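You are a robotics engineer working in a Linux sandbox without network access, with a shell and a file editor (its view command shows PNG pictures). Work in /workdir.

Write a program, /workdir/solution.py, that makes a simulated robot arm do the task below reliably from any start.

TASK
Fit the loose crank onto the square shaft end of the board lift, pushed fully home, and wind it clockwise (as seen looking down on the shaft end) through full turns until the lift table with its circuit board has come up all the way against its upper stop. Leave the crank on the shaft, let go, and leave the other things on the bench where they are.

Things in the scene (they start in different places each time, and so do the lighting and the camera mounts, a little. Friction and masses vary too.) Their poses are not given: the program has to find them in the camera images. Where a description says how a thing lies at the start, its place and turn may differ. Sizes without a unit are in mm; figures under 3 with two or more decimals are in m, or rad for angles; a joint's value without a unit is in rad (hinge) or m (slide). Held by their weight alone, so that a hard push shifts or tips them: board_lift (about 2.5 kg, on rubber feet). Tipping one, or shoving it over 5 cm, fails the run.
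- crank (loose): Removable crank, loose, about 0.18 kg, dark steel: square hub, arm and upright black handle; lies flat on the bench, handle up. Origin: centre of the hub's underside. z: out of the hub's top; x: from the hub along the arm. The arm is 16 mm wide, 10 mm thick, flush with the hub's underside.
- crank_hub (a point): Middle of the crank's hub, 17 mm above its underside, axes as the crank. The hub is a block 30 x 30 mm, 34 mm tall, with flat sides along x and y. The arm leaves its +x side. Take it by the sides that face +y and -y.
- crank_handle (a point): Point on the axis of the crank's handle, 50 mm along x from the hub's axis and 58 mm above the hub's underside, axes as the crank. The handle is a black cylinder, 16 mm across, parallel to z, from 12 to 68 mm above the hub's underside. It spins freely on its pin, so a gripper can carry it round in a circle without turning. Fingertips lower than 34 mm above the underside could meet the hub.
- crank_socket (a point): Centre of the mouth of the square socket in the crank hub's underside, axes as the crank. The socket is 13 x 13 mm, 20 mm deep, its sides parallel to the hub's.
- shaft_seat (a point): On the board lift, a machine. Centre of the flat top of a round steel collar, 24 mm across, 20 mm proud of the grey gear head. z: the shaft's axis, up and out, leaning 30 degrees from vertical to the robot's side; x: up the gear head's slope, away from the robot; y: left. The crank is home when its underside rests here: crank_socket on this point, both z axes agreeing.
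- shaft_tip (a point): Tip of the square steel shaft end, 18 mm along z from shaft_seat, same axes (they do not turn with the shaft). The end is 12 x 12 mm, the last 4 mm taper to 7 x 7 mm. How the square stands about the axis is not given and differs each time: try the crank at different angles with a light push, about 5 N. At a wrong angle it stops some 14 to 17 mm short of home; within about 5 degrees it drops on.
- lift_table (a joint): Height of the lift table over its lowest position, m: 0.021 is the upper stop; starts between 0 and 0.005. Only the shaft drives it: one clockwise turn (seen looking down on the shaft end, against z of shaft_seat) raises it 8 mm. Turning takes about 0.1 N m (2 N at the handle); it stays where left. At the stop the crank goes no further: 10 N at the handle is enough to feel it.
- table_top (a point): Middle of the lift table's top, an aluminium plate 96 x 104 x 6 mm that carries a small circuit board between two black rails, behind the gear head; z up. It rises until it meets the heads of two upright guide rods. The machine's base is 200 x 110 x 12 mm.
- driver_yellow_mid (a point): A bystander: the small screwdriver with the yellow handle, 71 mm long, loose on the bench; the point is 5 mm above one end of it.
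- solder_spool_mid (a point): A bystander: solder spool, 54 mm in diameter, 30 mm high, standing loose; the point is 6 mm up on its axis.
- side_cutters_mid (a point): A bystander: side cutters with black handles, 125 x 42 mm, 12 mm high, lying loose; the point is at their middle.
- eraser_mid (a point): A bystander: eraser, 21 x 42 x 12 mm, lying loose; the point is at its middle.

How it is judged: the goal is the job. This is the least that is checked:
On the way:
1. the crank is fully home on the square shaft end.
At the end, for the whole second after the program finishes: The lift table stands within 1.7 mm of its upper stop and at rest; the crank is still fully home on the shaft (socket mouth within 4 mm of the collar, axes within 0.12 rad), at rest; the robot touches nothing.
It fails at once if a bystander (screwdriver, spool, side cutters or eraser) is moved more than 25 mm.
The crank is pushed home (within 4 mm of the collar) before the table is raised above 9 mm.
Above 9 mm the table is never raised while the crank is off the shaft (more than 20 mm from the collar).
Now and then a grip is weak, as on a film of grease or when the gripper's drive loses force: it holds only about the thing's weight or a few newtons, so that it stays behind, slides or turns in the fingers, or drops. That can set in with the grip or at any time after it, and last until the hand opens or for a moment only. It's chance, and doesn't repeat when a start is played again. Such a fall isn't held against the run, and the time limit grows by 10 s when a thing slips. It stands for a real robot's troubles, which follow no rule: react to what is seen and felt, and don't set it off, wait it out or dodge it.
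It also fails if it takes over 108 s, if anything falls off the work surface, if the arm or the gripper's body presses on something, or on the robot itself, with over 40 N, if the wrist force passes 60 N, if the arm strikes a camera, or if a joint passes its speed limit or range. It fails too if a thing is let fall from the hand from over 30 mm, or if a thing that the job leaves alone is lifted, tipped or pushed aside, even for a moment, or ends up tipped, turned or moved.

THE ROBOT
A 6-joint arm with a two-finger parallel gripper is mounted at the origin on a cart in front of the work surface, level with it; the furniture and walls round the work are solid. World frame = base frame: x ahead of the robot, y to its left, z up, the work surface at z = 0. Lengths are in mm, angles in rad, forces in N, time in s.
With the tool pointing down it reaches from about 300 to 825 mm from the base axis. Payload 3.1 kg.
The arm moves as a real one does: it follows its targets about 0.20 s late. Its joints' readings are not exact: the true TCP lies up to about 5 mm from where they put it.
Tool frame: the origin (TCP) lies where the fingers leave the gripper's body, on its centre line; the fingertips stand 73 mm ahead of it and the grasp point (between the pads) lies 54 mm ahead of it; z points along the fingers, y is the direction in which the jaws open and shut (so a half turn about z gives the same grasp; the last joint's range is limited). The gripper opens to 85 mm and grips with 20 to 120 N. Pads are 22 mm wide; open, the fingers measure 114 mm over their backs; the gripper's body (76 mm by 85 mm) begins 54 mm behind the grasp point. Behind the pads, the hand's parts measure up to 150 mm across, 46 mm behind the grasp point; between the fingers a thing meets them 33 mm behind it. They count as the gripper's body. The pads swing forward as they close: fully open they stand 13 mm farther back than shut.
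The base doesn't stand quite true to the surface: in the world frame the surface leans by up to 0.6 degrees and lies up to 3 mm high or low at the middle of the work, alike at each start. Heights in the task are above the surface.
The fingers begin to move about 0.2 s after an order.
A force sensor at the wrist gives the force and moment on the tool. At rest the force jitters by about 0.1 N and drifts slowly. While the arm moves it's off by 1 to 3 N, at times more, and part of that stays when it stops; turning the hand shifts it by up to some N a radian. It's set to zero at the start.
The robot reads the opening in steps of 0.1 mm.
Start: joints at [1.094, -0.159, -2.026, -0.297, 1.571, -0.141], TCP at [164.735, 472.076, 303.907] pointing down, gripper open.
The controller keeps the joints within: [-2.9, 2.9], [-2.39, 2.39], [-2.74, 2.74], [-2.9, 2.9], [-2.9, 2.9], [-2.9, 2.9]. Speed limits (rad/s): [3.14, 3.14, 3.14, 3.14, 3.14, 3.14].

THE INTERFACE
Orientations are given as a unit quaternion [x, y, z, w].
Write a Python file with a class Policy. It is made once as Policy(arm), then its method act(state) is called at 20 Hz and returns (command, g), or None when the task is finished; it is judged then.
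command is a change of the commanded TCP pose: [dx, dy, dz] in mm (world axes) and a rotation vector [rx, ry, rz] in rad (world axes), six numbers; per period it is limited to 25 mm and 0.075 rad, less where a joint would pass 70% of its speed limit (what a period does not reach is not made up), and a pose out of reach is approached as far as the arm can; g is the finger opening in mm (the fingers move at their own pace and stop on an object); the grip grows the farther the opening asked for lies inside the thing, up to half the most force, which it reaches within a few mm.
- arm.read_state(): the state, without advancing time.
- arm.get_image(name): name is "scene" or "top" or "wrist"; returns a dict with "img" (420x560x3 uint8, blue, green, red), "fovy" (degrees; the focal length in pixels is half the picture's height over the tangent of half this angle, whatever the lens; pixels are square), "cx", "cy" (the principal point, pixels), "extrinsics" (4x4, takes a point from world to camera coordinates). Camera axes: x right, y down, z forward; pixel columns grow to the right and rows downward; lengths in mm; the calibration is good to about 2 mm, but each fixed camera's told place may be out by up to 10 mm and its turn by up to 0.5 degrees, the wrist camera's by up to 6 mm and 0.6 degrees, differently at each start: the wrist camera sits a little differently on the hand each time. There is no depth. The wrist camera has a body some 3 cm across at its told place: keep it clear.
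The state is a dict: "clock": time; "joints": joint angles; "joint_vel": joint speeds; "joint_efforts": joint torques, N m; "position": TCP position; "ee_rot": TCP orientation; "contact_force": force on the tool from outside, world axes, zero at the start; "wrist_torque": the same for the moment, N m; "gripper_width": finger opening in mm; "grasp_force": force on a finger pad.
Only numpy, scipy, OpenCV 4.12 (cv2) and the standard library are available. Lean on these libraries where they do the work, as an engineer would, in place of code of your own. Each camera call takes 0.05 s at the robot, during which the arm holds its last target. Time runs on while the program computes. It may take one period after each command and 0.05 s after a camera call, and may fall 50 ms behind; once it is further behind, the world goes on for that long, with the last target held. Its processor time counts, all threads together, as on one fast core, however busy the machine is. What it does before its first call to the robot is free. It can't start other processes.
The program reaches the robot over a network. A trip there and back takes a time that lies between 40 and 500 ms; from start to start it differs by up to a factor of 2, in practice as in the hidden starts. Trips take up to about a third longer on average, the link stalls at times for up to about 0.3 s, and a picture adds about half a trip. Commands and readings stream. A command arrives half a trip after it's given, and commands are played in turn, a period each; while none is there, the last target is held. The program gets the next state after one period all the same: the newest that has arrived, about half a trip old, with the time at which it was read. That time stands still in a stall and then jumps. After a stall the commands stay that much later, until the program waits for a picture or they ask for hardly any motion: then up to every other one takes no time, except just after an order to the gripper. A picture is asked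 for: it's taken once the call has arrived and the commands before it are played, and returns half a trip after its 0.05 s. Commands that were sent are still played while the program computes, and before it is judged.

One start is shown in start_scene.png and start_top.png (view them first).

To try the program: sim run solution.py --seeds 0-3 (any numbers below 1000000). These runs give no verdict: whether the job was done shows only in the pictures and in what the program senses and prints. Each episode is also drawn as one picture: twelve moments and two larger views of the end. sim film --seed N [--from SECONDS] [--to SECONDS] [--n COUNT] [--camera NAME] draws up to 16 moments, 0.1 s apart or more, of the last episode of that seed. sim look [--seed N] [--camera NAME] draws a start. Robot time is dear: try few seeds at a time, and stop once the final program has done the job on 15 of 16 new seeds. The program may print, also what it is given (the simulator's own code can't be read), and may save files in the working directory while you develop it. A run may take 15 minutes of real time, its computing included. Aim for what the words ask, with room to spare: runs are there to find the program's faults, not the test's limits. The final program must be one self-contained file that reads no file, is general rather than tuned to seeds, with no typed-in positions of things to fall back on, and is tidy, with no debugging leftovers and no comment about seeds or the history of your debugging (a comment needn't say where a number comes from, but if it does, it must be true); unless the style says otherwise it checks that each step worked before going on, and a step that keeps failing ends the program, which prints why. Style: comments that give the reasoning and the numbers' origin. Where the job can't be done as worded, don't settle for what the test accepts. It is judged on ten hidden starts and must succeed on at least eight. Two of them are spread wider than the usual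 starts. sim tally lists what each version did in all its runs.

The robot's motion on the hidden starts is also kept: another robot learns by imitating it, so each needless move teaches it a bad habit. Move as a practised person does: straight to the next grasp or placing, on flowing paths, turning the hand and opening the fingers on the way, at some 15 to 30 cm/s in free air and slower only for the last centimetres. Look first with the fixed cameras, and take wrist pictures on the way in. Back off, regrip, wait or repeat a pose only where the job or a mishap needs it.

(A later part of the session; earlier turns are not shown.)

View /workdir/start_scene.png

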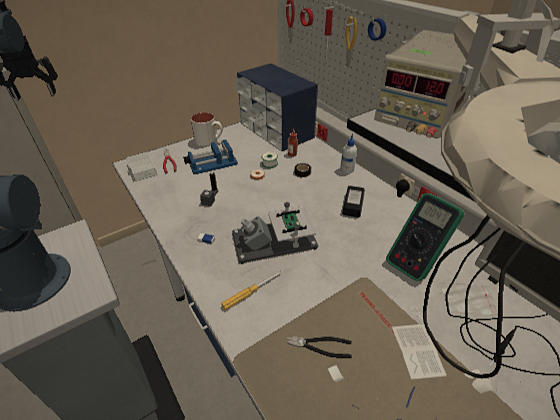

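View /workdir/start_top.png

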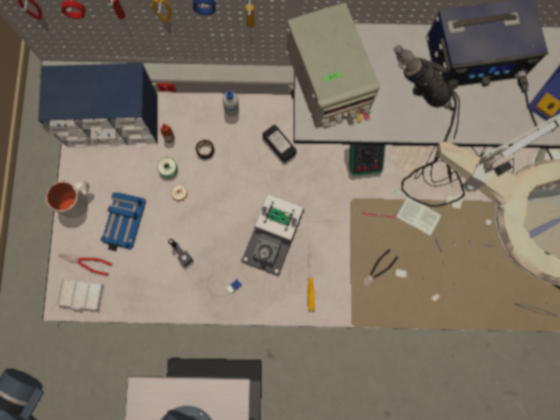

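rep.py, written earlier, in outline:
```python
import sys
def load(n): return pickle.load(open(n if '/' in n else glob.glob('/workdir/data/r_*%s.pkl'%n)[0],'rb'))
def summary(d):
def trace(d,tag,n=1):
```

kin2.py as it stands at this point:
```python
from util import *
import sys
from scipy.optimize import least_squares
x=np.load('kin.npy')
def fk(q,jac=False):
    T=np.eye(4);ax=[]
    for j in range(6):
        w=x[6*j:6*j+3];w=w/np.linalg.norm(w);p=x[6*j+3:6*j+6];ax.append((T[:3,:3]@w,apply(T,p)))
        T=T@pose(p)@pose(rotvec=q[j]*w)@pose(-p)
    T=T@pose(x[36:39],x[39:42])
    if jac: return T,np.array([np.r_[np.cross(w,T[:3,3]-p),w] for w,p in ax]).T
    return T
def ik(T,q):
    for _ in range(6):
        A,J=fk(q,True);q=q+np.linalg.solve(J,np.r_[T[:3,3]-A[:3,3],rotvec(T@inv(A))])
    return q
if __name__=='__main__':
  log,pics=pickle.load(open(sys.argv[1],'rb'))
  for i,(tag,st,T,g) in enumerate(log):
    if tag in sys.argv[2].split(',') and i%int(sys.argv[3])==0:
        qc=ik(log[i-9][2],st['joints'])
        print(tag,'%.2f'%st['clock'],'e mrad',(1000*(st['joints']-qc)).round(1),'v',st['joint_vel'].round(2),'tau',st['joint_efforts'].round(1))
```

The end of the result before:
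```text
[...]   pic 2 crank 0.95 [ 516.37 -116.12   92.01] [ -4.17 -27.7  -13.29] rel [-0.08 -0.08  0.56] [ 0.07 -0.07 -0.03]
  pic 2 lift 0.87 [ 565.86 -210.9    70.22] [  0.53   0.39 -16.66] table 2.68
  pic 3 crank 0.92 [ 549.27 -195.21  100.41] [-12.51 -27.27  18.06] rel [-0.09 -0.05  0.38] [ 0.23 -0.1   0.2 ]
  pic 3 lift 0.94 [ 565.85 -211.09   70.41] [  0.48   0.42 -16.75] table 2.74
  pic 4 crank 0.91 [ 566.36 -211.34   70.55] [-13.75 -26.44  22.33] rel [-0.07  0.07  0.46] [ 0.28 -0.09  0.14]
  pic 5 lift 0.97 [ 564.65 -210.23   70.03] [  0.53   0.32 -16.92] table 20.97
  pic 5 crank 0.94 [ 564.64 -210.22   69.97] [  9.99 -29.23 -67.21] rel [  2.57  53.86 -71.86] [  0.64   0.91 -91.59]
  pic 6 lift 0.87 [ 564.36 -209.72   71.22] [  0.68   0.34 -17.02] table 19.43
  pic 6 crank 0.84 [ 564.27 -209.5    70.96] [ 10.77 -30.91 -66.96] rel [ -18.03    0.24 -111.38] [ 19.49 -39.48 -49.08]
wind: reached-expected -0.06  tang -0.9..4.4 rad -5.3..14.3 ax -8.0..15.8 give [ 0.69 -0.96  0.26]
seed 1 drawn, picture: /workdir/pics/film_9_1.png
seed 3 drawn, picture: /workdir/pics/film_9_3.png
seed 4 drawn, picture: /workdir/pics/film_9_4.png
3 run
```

```bash
cd /workdir; export OMP_NUM_THREADS=1 OPENBLAS_NUM_THREADS=1; python3 - <<'E'
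from rep import *
d=load('8722816')
for l in d['log'][:480:8]: print(l[0],'%.1f'%l[1]['clock'],l[1]['joints'],l[1]['position'])
d['log']=[l for l in d['log'] if 21.8<l[1]['clock']<24.2 or 25.5<l[1]['clock']<28.2];trace(d,'',2)
d=load('3995110');ims=[]
for pi in(5,6):
    F={f[1]:f for f in d['fits'] if f[0]==pi};v=View(d['pics'][pi][1]);v.camera=F['crank'][5];C=F['crank'][2]
    im=draw(v,CRANK,C,k=4);v.hidden=F['lift'][6];draw(v,LIFT,F['lift'][2],F['lift'][3],4,im);ims.append(around(im,v,C[:3,3],120,4))
tile(ims,2)
E
```

View /workdir/m.png

```text
fit_crank/pick_up/move 0.0 [ 1.09 -0.16 -2.03 -0.29  1.57 -0.14] [162.98 469.64 298.66]
fit_crank/pick_up/move 0.9 [ 1.09 -0.16 -2.03 -0.29  1.57 -0.14] [163.65 469.18 301.23]
fit_crank/pick_up/move 1.3 [ 1.02 -0.23 -2.11 -0.31  1.57 -0.16] [184.34 437.21 293.84]
fit_crank/pick_up/move 1.7 [ 0.86 -0.36 -2.26 -0.33  1.57 -0.21] [224.64 368.51 274.48]
fit_crank/pick_up/move 2.1 [ 0.61 -0.48 -2.41 -0.37  1.57 -0.31] [277.52 277.53 248.25]
fit_crank/pick_up/move 2.5 [ 0.3  -0.48 -2.5  -0.45  1.57 -0.46] [334.98 178.48 221.27]
fit_crank/pick_up/move 2.9 [ 0.04 -0.34 -2.51 -0.6   1.57 -0.57] [385.66  84.87 190.67]
fit_crank/pick_up/move 3.3 [-0.14 -0.15 -2.46 -0.73  1.57 -0.63] [426.6   11.83 169.47]
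fit_crank/pick_up/move 3.9 [-0.23 -0.02 -2.39 -0.79  1.57 -0.64] [453.38 -34.11 158.01]
fit_crank/pick_up/move 4.3 [-0.22  0.06 -2.41 -0.9   1.57 -0.64] [455.04 -30.48 134.75]
fit_crank/pick_up/grip/hold_until 4.7 [-0.22  0.24 -2.43 -1.1   1.57 -0.64] [453.01 -27.81  83.96]
fit_crank/carry_to_shaft/move 5.1 [-0.22  0.26 -2.44 -1.13  1.58 -0.64] [451.55 -25.73  77.69]
fit_crank/carry_to_shaft/move 5.5 [-0.22  0.22 -2.47 -1.14  1.59 -0.62] [446.65 -24.08  88.06]
fit_crank/carry_to_shaft/move 5.9 [-0.36  0.04 -2.61 -1.29  1.7  -0.59] [424.86 -64.94 149.68]
fit_crank/carry_to_shaft/move 6.6 [-0.69  0.19 -2.72 -1.75  1.9  -0.65] [ 383.3  -155.03  161.52]
fit_crank/carry_to_shaft/move 7.0 [-0.71  0.19 -2.68 -1.69  1.92 -0.6 ] [ 392.22 -170.34  162.67]
fit_crank/push_home/feel_down 7.7 [-0.74  0.29 -2.5  -1.59  1.94 -0.4 ] [ 431.2  -219.94  162.52]
fit_crank/push_home/feel_down 8.1 [-0.74  0.33 -2.49 -1.63  1.95 -0.39] [ 434.17 -222.7   155.1 ]
fit_crank/push_home/feel_down 8.5 [-0.74  0.34 -2.49 -1.64  1.95 -0.39] [ 436.27 -221.25  153.62]
fit_crank/push_home/feel_down 8.9 [-0.73  0.35 -2.48 -1.65  1.94 -0.39] [ 437.2  -221.02  152.02]
fit_crank/push_home/feel_down 9.3 [-0.73  0.36 -2.48 -1.66  1.94 -0.38] [ 438.08 -221.    150.47]
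fit_crank/push_home/feel_down 9.7 [-0.73  0.37 -2.48 -1.66  1.94 -0.38] [ 438.98 -220.94  148.96]
fit_crank/push_home/feel_down 10.1 [-0.73  0.39 -2.47 -1.68  1.94 -0.38] [ 441.06 -220.78  145.42]
fit_crank/push_home/feel_down 10.5 [-0.72  0.42 -2.46 -1.7   1.94 -0.37] [ 444.36 -220.51  139.77]
fit_crank/push_home/feel_down 10.9 [-0.72  0.43 -2.46 -1.7   1.94 -0.37] [ 444.95 -220.46  138.79]
raise_table/release/hold_until 11.5 [-0.72  0.43 -2.46 -1.71  1.94 -0.37] [ 445.14 -220.67  138.78]
raise_table/move 11.9 [-0.72  0.43 -2.46 -1.7   1.94 -0.37] [ 445.09 -220.53  138.32]
raise_table/wind/grip/hold_until 12.3 [-0.73  0.29 -2.45 -1.55  1.94 -0.38] [ 447.29 -226.53  169.61]
raise_table/wind/grip/hold_until 12.7 [-0.71  0.27 -2.38 -1.46  1.94 -0.36] [ 467.94 -235.72  188.67]
raise_table/wind 13.1 [-0.71  0.26 -2.37 -1.46  1.94 -0.36] [ 469.3  -236.12  189.93]
raise_table/wind 13.5 [-0.72  0.27 -2.37 -1.45  1.94 -0.38] [ 467.69 -241.38  189.9 ]
raise_table/wind 13.9 [-0.78  0.28 -2.37 -1.45  1.97 -0.43] [ 454.44 -262.84  180.63]
raise_table/wind 14.3 [-0.84  0.3  -2.43 -1.51  1.99 -0.49] [ 426.02 -271.53  165.02]
raise_table/wind 14.7 [-0.86  0.3  -2.54 -1.61  1.99 -0.51] [ 395.84 -254.88  147.62]
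raise_table/wind 15.1 [-0.83  0.3  -2.62 -1.7   1.98 -0.48] [ 383.92 -223.59  141.89]
raise_table/wind 15.5 [-0.75  0.29 -2.64 -1.74  1.94 -0.4 ] [ 393.19 -190.55  147.21]
raise_table/wind 15.9 [-0.67  0.25 -2.6  -1.69  1.92 -0.32] [ 418.   -172.5   162.36]
raise_table/wind 16.3 [-0.63  0.23 -2.51 -1.59  1.9  -0.29] [ 448.9  -177.86  179.6 ]
raise_table/wind 16.7 [-0.65  0.24 -2.42 -1.5   1.91 -0.32] [ 468.11 -202.55  189.91]
raise_table/wind 17.1 [-0.72  0.27 -2.38 -1.46  1.95 -0.38] [ 468.09 -236.2   189.78]
raise_table/wind 17.5 [-0.8   0.29 -2.39 -1.47  1.96 -0.45] [ 443.71 -267.38  174.43]
raise_table/wind 17.9 [-0.85  0.3  -2.47 -1.53  1.98 -0.5 ] [ 414.17 -268.08  157.2 ]
raise_table/wind 18.3 [-0.86  0.3  -2.56 -1.63  1.99 -0.51] [ 390.6  -246.32  144.63]
raise_table/wind 18.7 [-0.81  0.3  -2.63 -1.72  1.97 -0.46] [ 385.25 -212.22  142.17]
raise_table/wind 19.1 [-0.72  0.28 -2.64 -1.73  1.94 -0.38] [ 399.29 -182.45  151.79]
raise_table/wind 19.5 [-0.65  0.24 -2.58 -1.66  1.92 -0.31] [ 428.77 -171.71  169.08]
raise_table/wind 19.9 [-0.64  0.23 -2.48 -1.56  1.91 -0.29] [ 456.72 -184.89  184.36]
raise_table/wind 20.3 [-0.67  0.25 -2.4  -1.48  1.92 -0.33] [ 471.06 -215.65  191.55]
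raise_table/wind 20.7 [-0.75  0.27 -2.37 -1.45  1.96 -0.4 ] [ 462.37 -251.46  186.01]
raise_table/wind 21.1 [-0.82  0.29 -2.4  -1.48  1.98 -0.47] [ 438.44 -270.67  170.99]
raise_table/wind 21.5 [-0.86  0.3  -2.49 -1.56  1.99 -0.51] [ 408.1  -265.44  154.22]
raise_table/wind 21.9 [-0.85  0.3  -2.59 -1.66  1.99 -0.5 ] [ 387.04 -238.29  143.22]
raise_table/wind 22.3 [-0.8   0.3  -2.64 -1.73  1.96 -0.44] [ 385.66 -207.69  142.91]
raise_table/wind 22.7 [-0.75  0.29 -2.65 -1.74  1.95 -0.4 ] [ 393.52 -189.59  148.12]
raise_table/wind 23.1 [-0.73  0.28 -2.64 -1.74  1.94 -0.38] [ 398.05 -183.16  151.8 ]
raise_table/wind 23.5 [-0.71  0.27 -2.64 -1.73  1.93 -0.36] [ 401.89 -179.97  153.74]
raise_table/release/hold_until 23.9 [-0.7   0.27 -2.63 -1.72  1.92 -0.35] [ 405.02 -177.43  154.93]
raise_table/move 24.3 [-0.71  0.27 -2.63 -1.73  1.94 -0.36] [ 404.42 -179.58  156.09]
raise_table/move 25.0 [-0.76 -0.04 -2.69 -1.46  1.95 -0.41] [ 380.3  -182.16  195.62]
raise_table/move 25.4 [-0.76 -0.02 -2.7  -1.48  1.96 -0.42] [ 379.16 -182.67  190.76]
21.82 [15.52 14.9  16.48  3.14 -2.28 -3.32] [-0.09  0.32  0.02] z 0.67 w 14.3 59
21.93 [15.68 15.09 16.48  2.51 -3.15 -2.7 ] [-0.09  0.32 -0.02] z 0.63 w 14.3 59
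22.03 [15.82 15.27 16.48  2.37 -1.79 -1.66] [-0.07  0.33 -0.05] z 0.52 w 14.3 59
22.13 [15.94 15.43 16.48  2.83 -2.88 -1.27] [-0.07  0.33 -0.05] z 0.37 w 14.3 59
22.23 [16.04 15.57 16.48  2.28 -3.77 -0.57] [-0.05  0.34 -0.05] z 0.15 w 14.3 59
22.33 [16.12 15.71 16.48  1.72  0.17  5.22] [-0.03  0.34 -0.05] z -0.26 w 14.3 59
22.43 [16.18 15.85 16.48  2.55  2.07  7.77] [-0.03  0.34 -0.01] z -0.43 w 14.3 60
22.53 [16.21 15.96 16.48  2.33  2.11  8.1 ] [-0.03  0.34  0.07] z -0.49 w 14.3 60
22.63 [16.25 16.05 16.48  2.14  2.23  8.15] [-0.04  0.34  0.14] z -0.53 w 14.3 60
22.73 [16.28 16.11 16.48  1.85  0.02  5.84] [-0.04  0.34  0.22] z -0.49 w 14.3 60
22.83 [16.32 16.16 16.48  2.23 -3.17  1.82] [-0.04  0.34  0.25] z -0.34 w 14.3 59
22.93 [16.35 16.21 16.48  1.74 -7.34 -2.99] [-0.01  0.33  0.25] z -0.09 w 14.3 59
23.03 [16.39 16.25 16.48  1.65 -8.82 -5.53] [0.07 0.28 0.2 ] z 0.16 w 14.3 59
23.13 [16.42 16.28 16.48  1.8  -8.62 -5.34] [0.15 0.23 0.13] z 0.15 w 14.3 59
23.23 [16.46 16.32 16.48  1.37 -8.14 -5.  ] [0.23 0.18 0.07] z 0.12 w 14.3 59
23.33 [16.49 16.34 16.48  3.7  -7.75 -3.55] [0.31 0.13 0.02] z 0.02 w 14.3 59
23.43 [16.53 16.36 16.48  5.11 -6.36 -1.95] [ 0.37  0.08 -0.02] z -0.11 w 14.3 59
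23.53 [16.56 16.39 16.48  6.63 -4.92  0.27] [ 0.42  0.04 -0.02] z -0.24 w 14.3 59
23.63 [16.6  16.41 16.48  8.14 -3.67  2.54] [ 0.45  0.02 -0.02] z -0.37 w 14.3 60
23.73 hold_until [-25.85  42.61  33.54] [-26.33  44.2   33.01] -18.8 -19.1 F [-6.92 -7.2   4.31] w 14.3 60
23.82 hold_until [-25.85  42.61  33.54] [-25.2   45.38  32.65] -18.8 -19.1 F [-7.33 -5.9   3.6 ] w 14.3 60
23.93 hold_until [-25.85  42.61  33.54] [-25.21  45.3   32.67] -18.8 -19.2 F [-6.29 -2.92  3.13] w 14.3 60
24.03 hold_until [-25.85  42.61  33.54] [-25.57  44.74  32.85] -18.8 -19.0 F [-6.1  -0.29  1.75] w 14.8 35
24.12 move [-25.86  42.64  37.24] [-23.87  44.52  33.92] -18.8 -18.8 F [ 0.24 -1.54  0.1 ] w 27.6 0
25.54 hold_until [-36.61  34.69  36.75] [-36.69  39.98  63.37] -18.3 -18.0 F [ 0.42 -1.83  0.52] w 45.0 0
25.64 hold_until [-36.61  34.69  36.75] [-37.74  39.01  52.86] -18.3 -18.1 F [ 0.56 -1.77  0.21] w 45.0 0
25.74 hold_until [-36.61  34.69  36.75] [-38.62  38.51  44.08] -18.3 -18.1 F [-0.05 -1.28  0.07] w 45.0 0
25.84 hold_until [-36.61  34.69  36.75] [-38.9   38.22  39.21] -18.3 -18.2 F [ 0.12 -1.66  0.01] w 45.0 0
25.94 hold_until [-36.61  34.69  36.75] [-37.95  36.99  37.64] -18.3 -18.2 F [ 0.09 -1.99  0.09] w 37.8 0
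26.04 hold_until [-36.61  34.69  36.75] [-37.3   36.06  37.09] -18.3 -18.2 F [ 0.07 -1.77  0.19] w 23.0 0
26.14 [0.   0.01 0.   0.   0.   0.  ] [0. 0. 0.] z 3.44 w 13.9 58
26.24 [0.02 0.01 0.   0.15 1.44 1.87] [0. 0. 0.] z 3.30 w 13.9 59
26.34 [0.06 0.   0.   0.1  1.5  2.03] [0. 0. 0.] z 3.26 w 13.9 59
26.44 [0.09 0.01 0.   0.31 1.72 2.3 ] [0. 0. 0.] z 3.23 w 13.9 59
26.54 [0.13 0.02 0.   0.7  1.9  3.42] [0. 0. 0.] z 3.08 w 13.9 59
26.64 [0.16 0.03 0.   0.98 3.09 4.94] [ 0.   -0.    0.01] z 2.98 w 13.9 59
26.74 [0.2  0.04 0.   1.21 4.59 6.46] [ 0.02 -0.    0.05] z 2.93 w 13.9 59
26.83 [0.23 0.05 0.   1.4  6.06 8.31] [ 0.07 -0.    0.1 ] z 2.83 w 13.9 59
26.94 [0.27 0.07 0.   2.43 7.07 9.71] [ 0.13 -0.01  0.19] z 2.74 w 13.9 60
27.04 [0.3  0.11 0.   2.96 7.55 9.75] [ 0.21 -0.01  0.29] z 2.92 w 13.9 60
27.13 [ 0.34  0.14  0.    3.66  8.15 10.95] [ 0.29 -0.02  0.4 ] z 2.95 w 13.9 60
27.24 [0.37 0.17 0.   3.99 6.26 8.48] [ 0.39 -0.04  0.5 ] z 3.00 w 13.9 60
27.34 [0.41 0.2  0.   5.11 5.77 8.44] [ 0.45 -0.05  0.5 ] z 3.05 w 13.9 60
27.44 [0.44 0.23 0.   6.3  5.88 8.77] [ 0.5  -0.06  0.5 ] z 3.08 w 13.9 60
27.54 [0.48 0.26 0.   6.76 3.32 5.09] [ 0.56 -0.07  0.5 ] z 3.06 w 13.9 60
27.64 [0.51 0.28 0.   7.52 2.57 4.87] [ 0.58 -0.08  0.5 ] z 2.97 w 13.9 60
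27.74 hold_until [-25.83  43.91  37.25] [-24.48  43.21  36.4 ] -18.3 -18.8 F [-9.87 -1.74  8.57] w 13.9 59
27.84 hold_until [-25.83  43.91  37.25] [-23.14  43.75  36.25] -18.3 -18.8 F [-9.35 -2.31  6.48] w 13.9 59
27.94 hold_until [-25.83  43.91  37.25] [-23.46  43.13  36.39] -18.3 -18.8 F [-8.79  2.18  6.29] w 13.9 59
28.04 hold_until [-25.83  43.91  37.25] [-24.37  42.26  36.86] -18.3 -18.7 F [-6.33  1.15  1.41] w 14.6 38
28.14 move [-25.85  43.92  40.95] [-23.08  41.39  38.14] -18.3 -18.4 F [ 0.29 -1.8  -0.58] w 28.5 0
```

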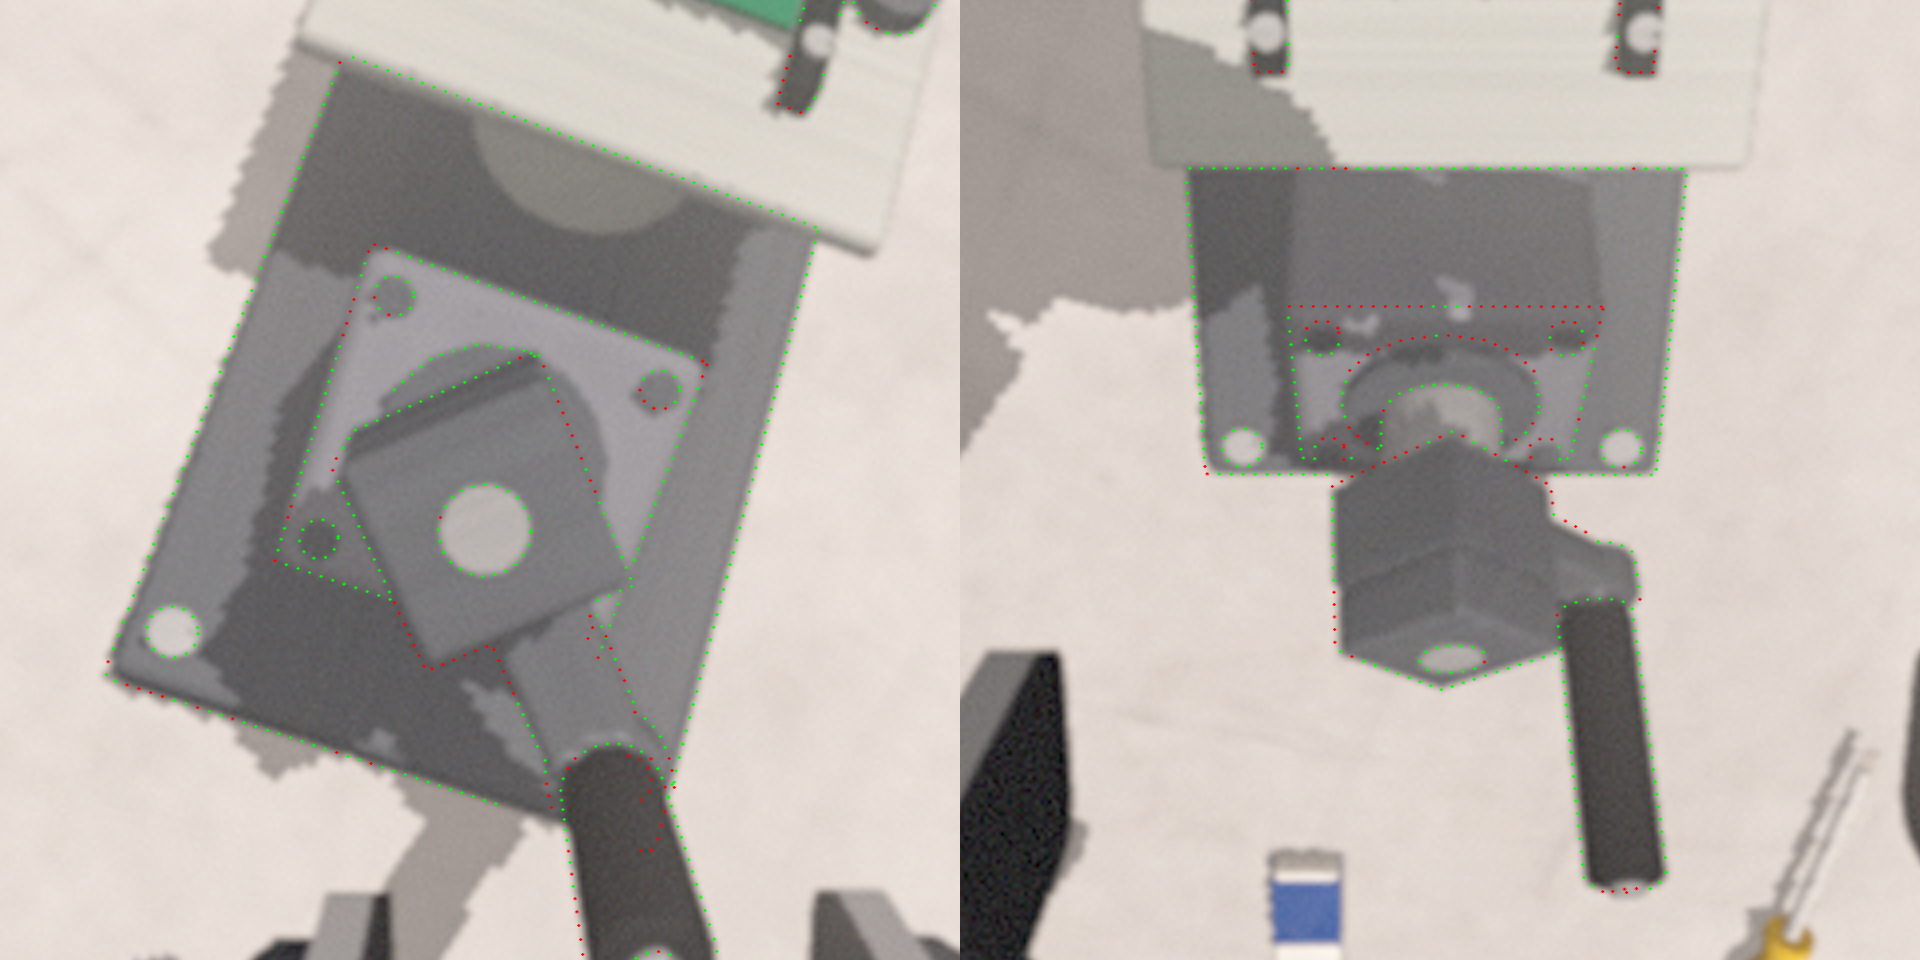

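```bash
cd /workdir; export OMP_NUM_THREADS=1 OPENBLAS_NUM_THREADS=1; cat > t9.py <<'E'
from rep import *
for n,pi in(('3995110',5),('3995110',6),('8722816',5),('8722816',7),('3709265',5),('3709265',6)):
    d=load(n);F={f[1]:f for f in d['fits'] if f[0]==pi};v=View(d['pics'][pi][1]);v.camera=F['crank'][5];v.hidden=F['crank'][6];L=F['lift'][2];S=L@SEAT;C=F['crank'][2]
    C0=S@spin(heading(inv(S)@C))
    parts=[p._replace(traced=False,points=apply(inv(C0)@L,p.points+[0,0,21*p.rides]),rides=False) for p in LIFT]+CRANK
    for sig in(ON_SHAFT,(2,2,3,.06,.06,.2),(.7,.7,1,.06,.06,.2)):
        f=v.fit(parts,C0,sig,reaches=(7,5,3,2,2,2));print(n,pi,sp(inv(C0)@f.pose),'%.2f'%f.support)
log,pics=pickle.load(open('data/exp_0.pkl','rb'));sh=dict(pics[0][1]);ref=cv2.cvtColor(sh['img'],6)
sift=cv2.SIFT_create();k0,d0=sift.detectAndCompute(ref,None);out=[]
for s in range(60):
    im=cv2.imread(f'data/looktop_{s}.png');k,dd=sift.detectAndCompute(cv2.cvtColor(im,6),None)
    m=[a for a,b in cv2.BFMatcher().knnMatch(dd,d0,k=2) if a.distance<.75*b.distance]
    A,_=cv2.findHomography(np.float32([k[a.queryIdx].pt for a in m]),np.float32([k0[a.trainIdx].pt for a in m]),cv2.RANSAC,2)
    sh['img']=cv2.warpPerspective(im,A,(560,420));v=View(sh);L=spot_lift(v)[1];C=spot_crank(v)[1]
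    out.append([s,L[0,3]-9,L[1,3]+2,np.degrees(heading(L)),np.hypot(L[0,3]-9,L[1,3]+2),C[0,3]-9,C[1,3],np.degrees(heading(C))])
out=np.array(out);print(out[np.argsort(out[:,4])][:8].round());print(out.min(0).round(),out.max(0).round())
E
python3 t9.py; sim film --seed 3 --from 6.4 --to 22.6 --n 2
```

```text
3995110 5 [ 0.14 -0.31  2.32] [ 0.47  3.08 -0.02] 0.94
3995110 5 [ 0.27 -0.54  2.11] [ 0.15  3.04 -0.09] 0.95
3995110 5 [ 0.28 -0.46  1.67] [ 0.24  3.26 -0.14] 0.93
3995110 6 [ 0.04 -0.15  0.56] [-0.23  2.77  0.01] 0.87
3995110 6 [ 2.18 -2.13 -0.58] [-0.42  2.55  0.72] 0.92
3995110 6 [ 0.38 -0.59  0.32] [-0.21  3.03  0.16] 0.86
8722816 5 [ 0.03 -0.    3.12] [ 0.2   3.71 -0.01] 0.91
8722816 5 [-0.08  0.06  3.06] [0.22 3.94 0.07] 0.93
8722816 5 [-0.04  0.13  1.99] [-0.13  4.22  0.15] 0.91
8722816 7 [ 0.05 -0.03  2.96] [0.17 3.7  0.04] 0.94
8722816 7 [-0.02 -0.05  2.86] [0.09 3.91 0.09] 0.93
8722816 7 [0.08 0.11 2.06] [-0.04  3.97  0.04] 0.95
3709265 5 [-0.02 -0.03 -0.02] [-0.25  0.53  0.01] 0.94
3709265 5 [-0.04 -0.05 -0.05] [-0.25  0.55  0.01] 0.94
3709265 5 [-0.03 -0.04 -0.03] [-0.26  0.54  0.01] 0.94
3709265 6 [-0.3  -0.1  -0.14] [ 1.23 -0.45 -0.01] 0.84
3709265 6 [-1.8  -2.05 -1.24] [ 1.42 -0.01 -0.46] 0.92
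3709265 6 [-0.83 -0.68 -0.5 ] [ 1.75 -0.37  0.05] 0.88
[[  58.  488. -132.  -19.  506.  540.  -29.    0.]
 [   8.  479. -188.   11.  514.  434.  -21.  -56.]
 [  47.  501. -152.  -17.  523.  463.  -25.   -4.]
 [  16.  501. -157.   -6.  525.  457.   81.  -45.]
 [  59.  484. -204.   -6.  525.  505.  -74.  -58.]
 [   7.  490. -194.  -11.  527.  507.  -19.   28.]
 [  18.  493. -188.  -17.  528.  466.   81.    0.]
 [   3.  485. -215.    2.  531.  453.  -22.   24.]]
[   0.  454. -310.  -21.  506.  416.  -74.  -58.] [  59.  577. -101.   17.  613.  576.  116.   58.]
picture: /workdir/pics/part_0_3.png
```

View /workdir/pics/part_0_3.png

```bash
cd /workdir; export OMP_NUM_THREADS=1 OPENBLAS_NUM_THREADS=1; cat > t10.py <<'E'
from rep import *
from kin2 import ik,fk,x
def j4(q):
    T=np.eye(4)
    for j in range(3):
        w=x[6*j:6*j+3];w=w/np.linalg.norm(w);p=x[6*j+3:6*j+6];T=T@pose(p)@pose(rotvec=q[j]*w)@pose(-p)
    p=apply(T,[0,0,928.6]);return np.array([np.hypot(*p[:2]),p[2]])
def sol(T):
    q=np.array([-.6,.3,-2.4,-1.6,1.9,-.4]);A=fk(q)
    for t in np.linspace(0,1,8)[1:]:
        B=A@pose(rotvec=rotvec(inv(A)@T)*t);B[:3,3]=A[:3,3]*(1-t)+T[:3,3]*t;q=ik(B,q)
    return q
for lx,ly,yaw in[(484,-217,3),(488,-132,-19),(479,-188,11),(465,-120,-15),(465,-120,20),(450,-100,-15)]:
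    S=pose((lx,ly,70),(0,0,np.radians(yaw)))@SEAT;print(lx,ly,yaw,round(np.hypot(lx,ly)))
    for n,T in[('beside',S@BESIDE_SHAFT@HUB_GRIP),('beside2',S@shift(-15,72,42)@HUB_GRIP),('right',S@shift(-15,-55,42)@HUB_GRIP),('over',S@OVER_SHAFT@HUB_GRIP)]+[('wind%d'%p,S@shift(-50,0,58)@pose(rotvec=(0,-np.radians(p),0))@DOWN@inv(GRASP)) for p in(0,8,15,-30,-40)]+[('retreat',S@shift(-50,0,108)@DOWN@inv(GRASP))]:
        q=sol(T);print('    ',n,q,j4(q).round())
E
python3 t10.py
```

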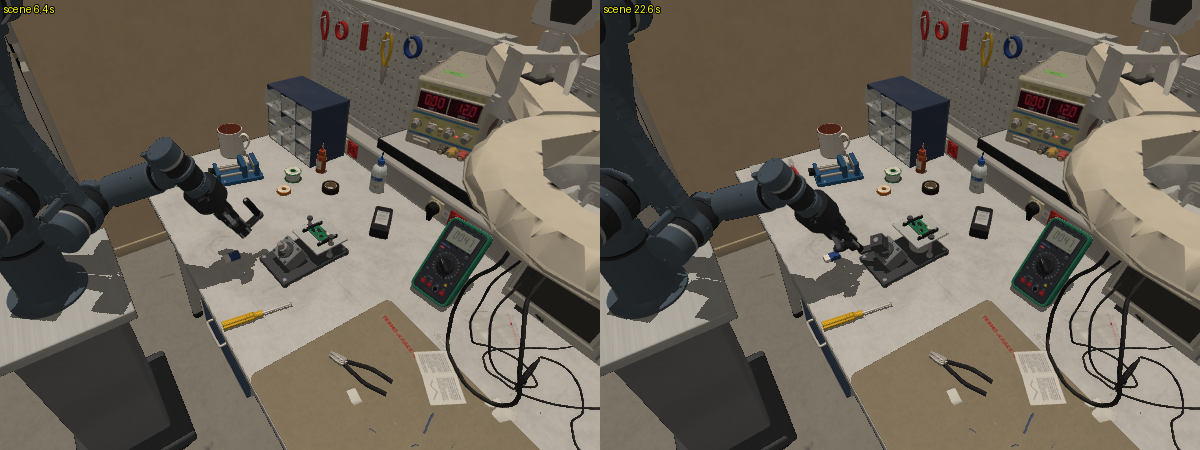

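```text
484 -217 3 530
     beside [-0.7   0.19 -2.72 -1.75  1.92 -0.68] [144. 219.]
     beside2 [-0.63  0.22 -2.66 -1.73  1.89 -0.62] [165. 220.]
     right [-0.86  0.26 -2.45 -1.49  1.98 -0.84] [234. 236.]
     over [-0.74  0.3  -2.5  -1.61  1.93 -0.72] [218. 222.]
     wind0 [-0.82  0.31 -2.62 -1.71  1.97 -0.81] [178. 209.]
     wind8 [-0.88  0.49 -2.63 -1.99  2.09 -0.81] [166. 176.]
     wind15 [-0.92  0.68 -2.61 -2.23  2.2  -0.81] [158. 145.]
     wind-30 [-0.64  0.04 -2.36 -0.83  1.57 -0.7 ] [254. 309.]
     wind-40 [-0.59  0.07 -2.23 -0.59  1.47 -0.64] [289. 335.]
     retreat [-0.88 -0.02 -2.68 -1.42  1.98 -0.86] [158. 256.]
488 -132 -19 506
     beside [-0.24  0.36 -2.69 -2.    1.53  0.08] [153. 196.]
     beside2 [-0.23  0.35 -2.61 -1.91  1.52  0.09] [180. 202.]
     right [-0.59  0.32 -2.66 -1.92  1.7  -0.23] [164. 204.]
     over [-0.43  0.38 -2.59 -1.92  1.62 -0.09] [186. 197.]
     wind0 [-0.44  0.49 -2.71 -2.15  1.63 -0.1 ] [139. 177.]
     wind8 [-0.45  0.77 -2.67 -2.53  1.65 -0.1 ] [130. 137.]
     wind15 [-0.46  0.99 -2.61 -2.8   1.66 -0.09] [127. 100.]
     wind-30 [-0.42 -0.06 -2.46 -0.83  1.57 -0.08] [220. 309.]
     wind-40 [-0.41 -0.03 -2.31 -0.53  1.56 -0.08] [261. 342.]
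     retreat [-0.45  0.12 -2.81 -1.89  1.63 -0.11] [114. 221.]
479 -188 11 515
     beside [-0.71  0.08 -2.77 -1.63  1.97 -0.83] [128. 229.]
     beside2 [-0.64  0.12 -2.72 -1.64  1.95 -0.76] [147. 230.]
     right [-0.84  0.21 -2.47 -1.4   2.01 -0.96] [230. 246.]
     over [-0.72  0.23 -2.54 -1.54  1.98 -0.84] [207. 231.]
     wind0 [-0.82  0.23 -2.65 -1.6   2.01 -0.95] [171. 220.]
     wind8 [-0.88  0.39 -2.67 -1.85  2.14 -0.97] [158. 191.]
     wind15 [-0.93  0.57 -2.66 -2.07  2.26 -0.97] [150. 164.]
     wind-30 [-0.61  0.01 -2.4  -0.83  1.57 -0.81] [242. 309.]
     wind-40 [-0.56  0.03 -2.28 -0.61  1.45 -0.74] [274. 332.]
     retreat [-0.88 -0.11 -2.69 -1.28  2.03 -1.01] [152. 269.]
465 -120 -15 480
     beside [-0.26  0.35 -2.78 -2.08  1.57 -0.  ] [122. 196.]
     beside2 [-0.24  0.32 -2.7  -1.98  1.56  0.02] [149. 201.]
     right [-0.63  0.28 -2.73 -1.93  1.75 -0.32] [141. 206.]
     over [-0.45  0.35 -2.67 -1.97  1.67 -0.17] [159. 198.]
     wind0 [-0.48  0.5  -2.78 -2.22  1.68 -0.19] [112. 179.]
     wind8 [-0.5   0.83 -2.74 -2.65  1.72 -0.19] [102. 138.]
     wind15 [-0.52  1.06 -2.67 -2.93  1.75 -0.19] [ 98. 102.]
     wind-30 [-0.42 -0.15 -2.53 -0.82  1.57 -0.16] [194. 309.]
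     wind-40 [-0.41 -0.11 -2.38 -0.52  1.55 -0.15] [235. 342.]
     retreat [-0.5   0.05 -2.9  -1.89  1.69 -0.21] [ 86. 222.]
465 -120 20 480
     beside [-0.65 -0.09 -2.88 -1.51  2.   -0.93] [ 93. 237.]
     beside2 [-0.56 -0.02 -2.83 -1.57  1.98 -0.84] [111. 236.]
     right [-0.76  0.11 -2.56 -1.35  2.03 -1.04] [200. 253.]
     over [-0.64  0.13 -2.64 -1.51  2.   -0.92] [174. 238.]
     wind0 [-0.75  0.12 -2.74 -1.54  2.03 -1.04] [139. 228.]
     wind8 [-0.82  0.29 -2.77 -1.78  2.17 -1.08] [127. 203.]
     wind15 [-0.88  0.48 -2.77 -2.    2.3  -1.1 ] [117. 180.]
     wind-30 [-0.52 -0.1  -2.49 -0.82  1.57 -0.87] [209. 309.]
     wind-40 [-0.45 -0.07 -2.38 -0.62  1.45 -0.79] [240. 331.]
     retreat [-0.82 -0.3  -2.77 -1.12  2.05 -1.12] [122. 278.]
450 -100 -15 461
     beside [-0.21  0.35 -2.82 -2.12  1.55  0.04] [106. 196.]
     beside2 [-0.19  0.31 -2.75 -2.01  1.54  0.06] [133. 201.]
     right [-0.6   0.26 -2.79 -1.98  1.74 -0.3 ] [119. 206.]
     over [-0.42  0.34 -2.72 -2.01  1.65 -0.13] [140. 197.]
     wind0 [-0.44  0.53 -2.83 -2.31  1.66 -0.16] [ 93. 178.]
     wind8 [-0.46  0.9  -2.78 -2.76  1.69 -0.16] [ 83. 138.]
     wind15 [-0.48  1.14 -2.7  -3.04  1.72 -0.15] [ 79. 101.]
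     wind-30 [-0.39 -0.22 -2.59 -0.8   1.57 -0.13] [175. 309.]
     wind-40 [-0.38 -0.18 -2.44 -0.51  1.55 -0.12] [215. 342.]
     retreat [-0.46  0.01 -2.95 -1.91  1.67 -0.17] [ 67. 222.]
```

```bash
cd /workdir; export OMP_NUM_THREADS=1 OPENBLAS_NUM_THREADS=1; python3 - <<'E'
exec(open('t10.py').read().split('for lx')[0])
def P(d):return pose(rotvec=(0,np.radians(d),0))
for lx,ly,yaw in[(484,-217,3),(488,-132,-19),(479,-188,11),(465,-120,-15),(465,-120,20),(450,-100,-15),(450,-100,25),(450,-300,25),(600,-300,-25)]:
    S=pose((lx,ly,70),(0,0,np.radians(yaw)))@SEAT;o=[]
    for n,T in[('b%d/%d'%(p,x_),S@P(p)@shift(x_,66,48)@HUB_GRIP) for p,x_ in((0,0),(10,-20),(15,-30),(15,-20),(20,-40))]+[('over',S@OVER_SHAFT@HUB_GRIP)]+[('w%d'%p,S@shift(-50,0,58)@P(p)@DOWN@inv(GRASP)) for p in(15,20,25)]+[('end',S@shift(0,0,120)@P(20)@DOWN@inv(GRASP))]:
        q=sol(T);o.append('%s %.2f'%(n,q[2]))
    print(lx,ly,yaw,round(np.hypot(lx,ly)),'  '.join(o))
E
```

```text
484 -217 3 530 b0/0 -2.63  b10/-20 -2.57  b15/-30 -2.53  b15/-20 -2.51  b20/-40 -2.48  over -2.50  w15 -2.52  w20 -2.47  w25 -2.42  end -2.36
488 -132 -19 506 b0/0 -2.59  b10/-20 -2.56  b15/-30 -2.52  b15/-20 -2.49  b20/-40 -2.47  over -2.59  w15 -2.64  w20 -2.59  w25 -2.53  end -2.47
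479 -188 11 515 b0/0 -2.68  b10/-20 -2.62  b15/-30 -2.58  b15/-20 -2.55  b20/-40 -2.53  over -2.54  w15 -2.55  w20 -2.50  w25 -2.45  end -2.39
465 -120 -15 480 b0/0 -2.68  b10/-20 -2.65  b15/-30 -2.61  b15/-20 -2.58  b20/-40 -2.56  over -2.67  w15 -2.72  w20 -2.67  w25 -2.61  end -2.54
465 -120 20 480 b0/0 -2.79  b10/-20 -2.72  b15/-30 -2.68  b15/-20 -2.65  b20/-40 -2.63  over -2.64  w15 -2.64  w20 -2.59  w25 -2.54  end -2.47
450 -100 -15 461 b0/0 -2.73  b10/-20 -2.70  b15/-30 -2.66  b15/-20 -2.63  b20/-40 -2.60  over -2.72  w15 -2.78  w20 -2.73  w25 -2.66  end -2.59
450 -100 25 461 b0/0 -2.84  b10/-20 -2.77  b15/-30 -2.72  b15/-20 -2.70  b20/-40 -2.67  over -2.69  w15 -2.68  w20 -2.64  w25 -2.59  end -2.50
450 -300 25 541 b0/0 -2.51  b10/-20 -2.47  b15/-30 -2.44  b15/-20 -2.43  b20/-40 -2.41  over -2.32  w15 -2.31  w20 -2.29  w25 -2.26  end -2.19
600 -300 -25 671 b0/0 -2.10  b10/-20 -2.06  b15/-30 -2.03  b15/-20 -1.99  b20/-40 -1.98  over -2.07  w15 -2.13  w20 -2.07  w25 -2.01  end -1.98
```

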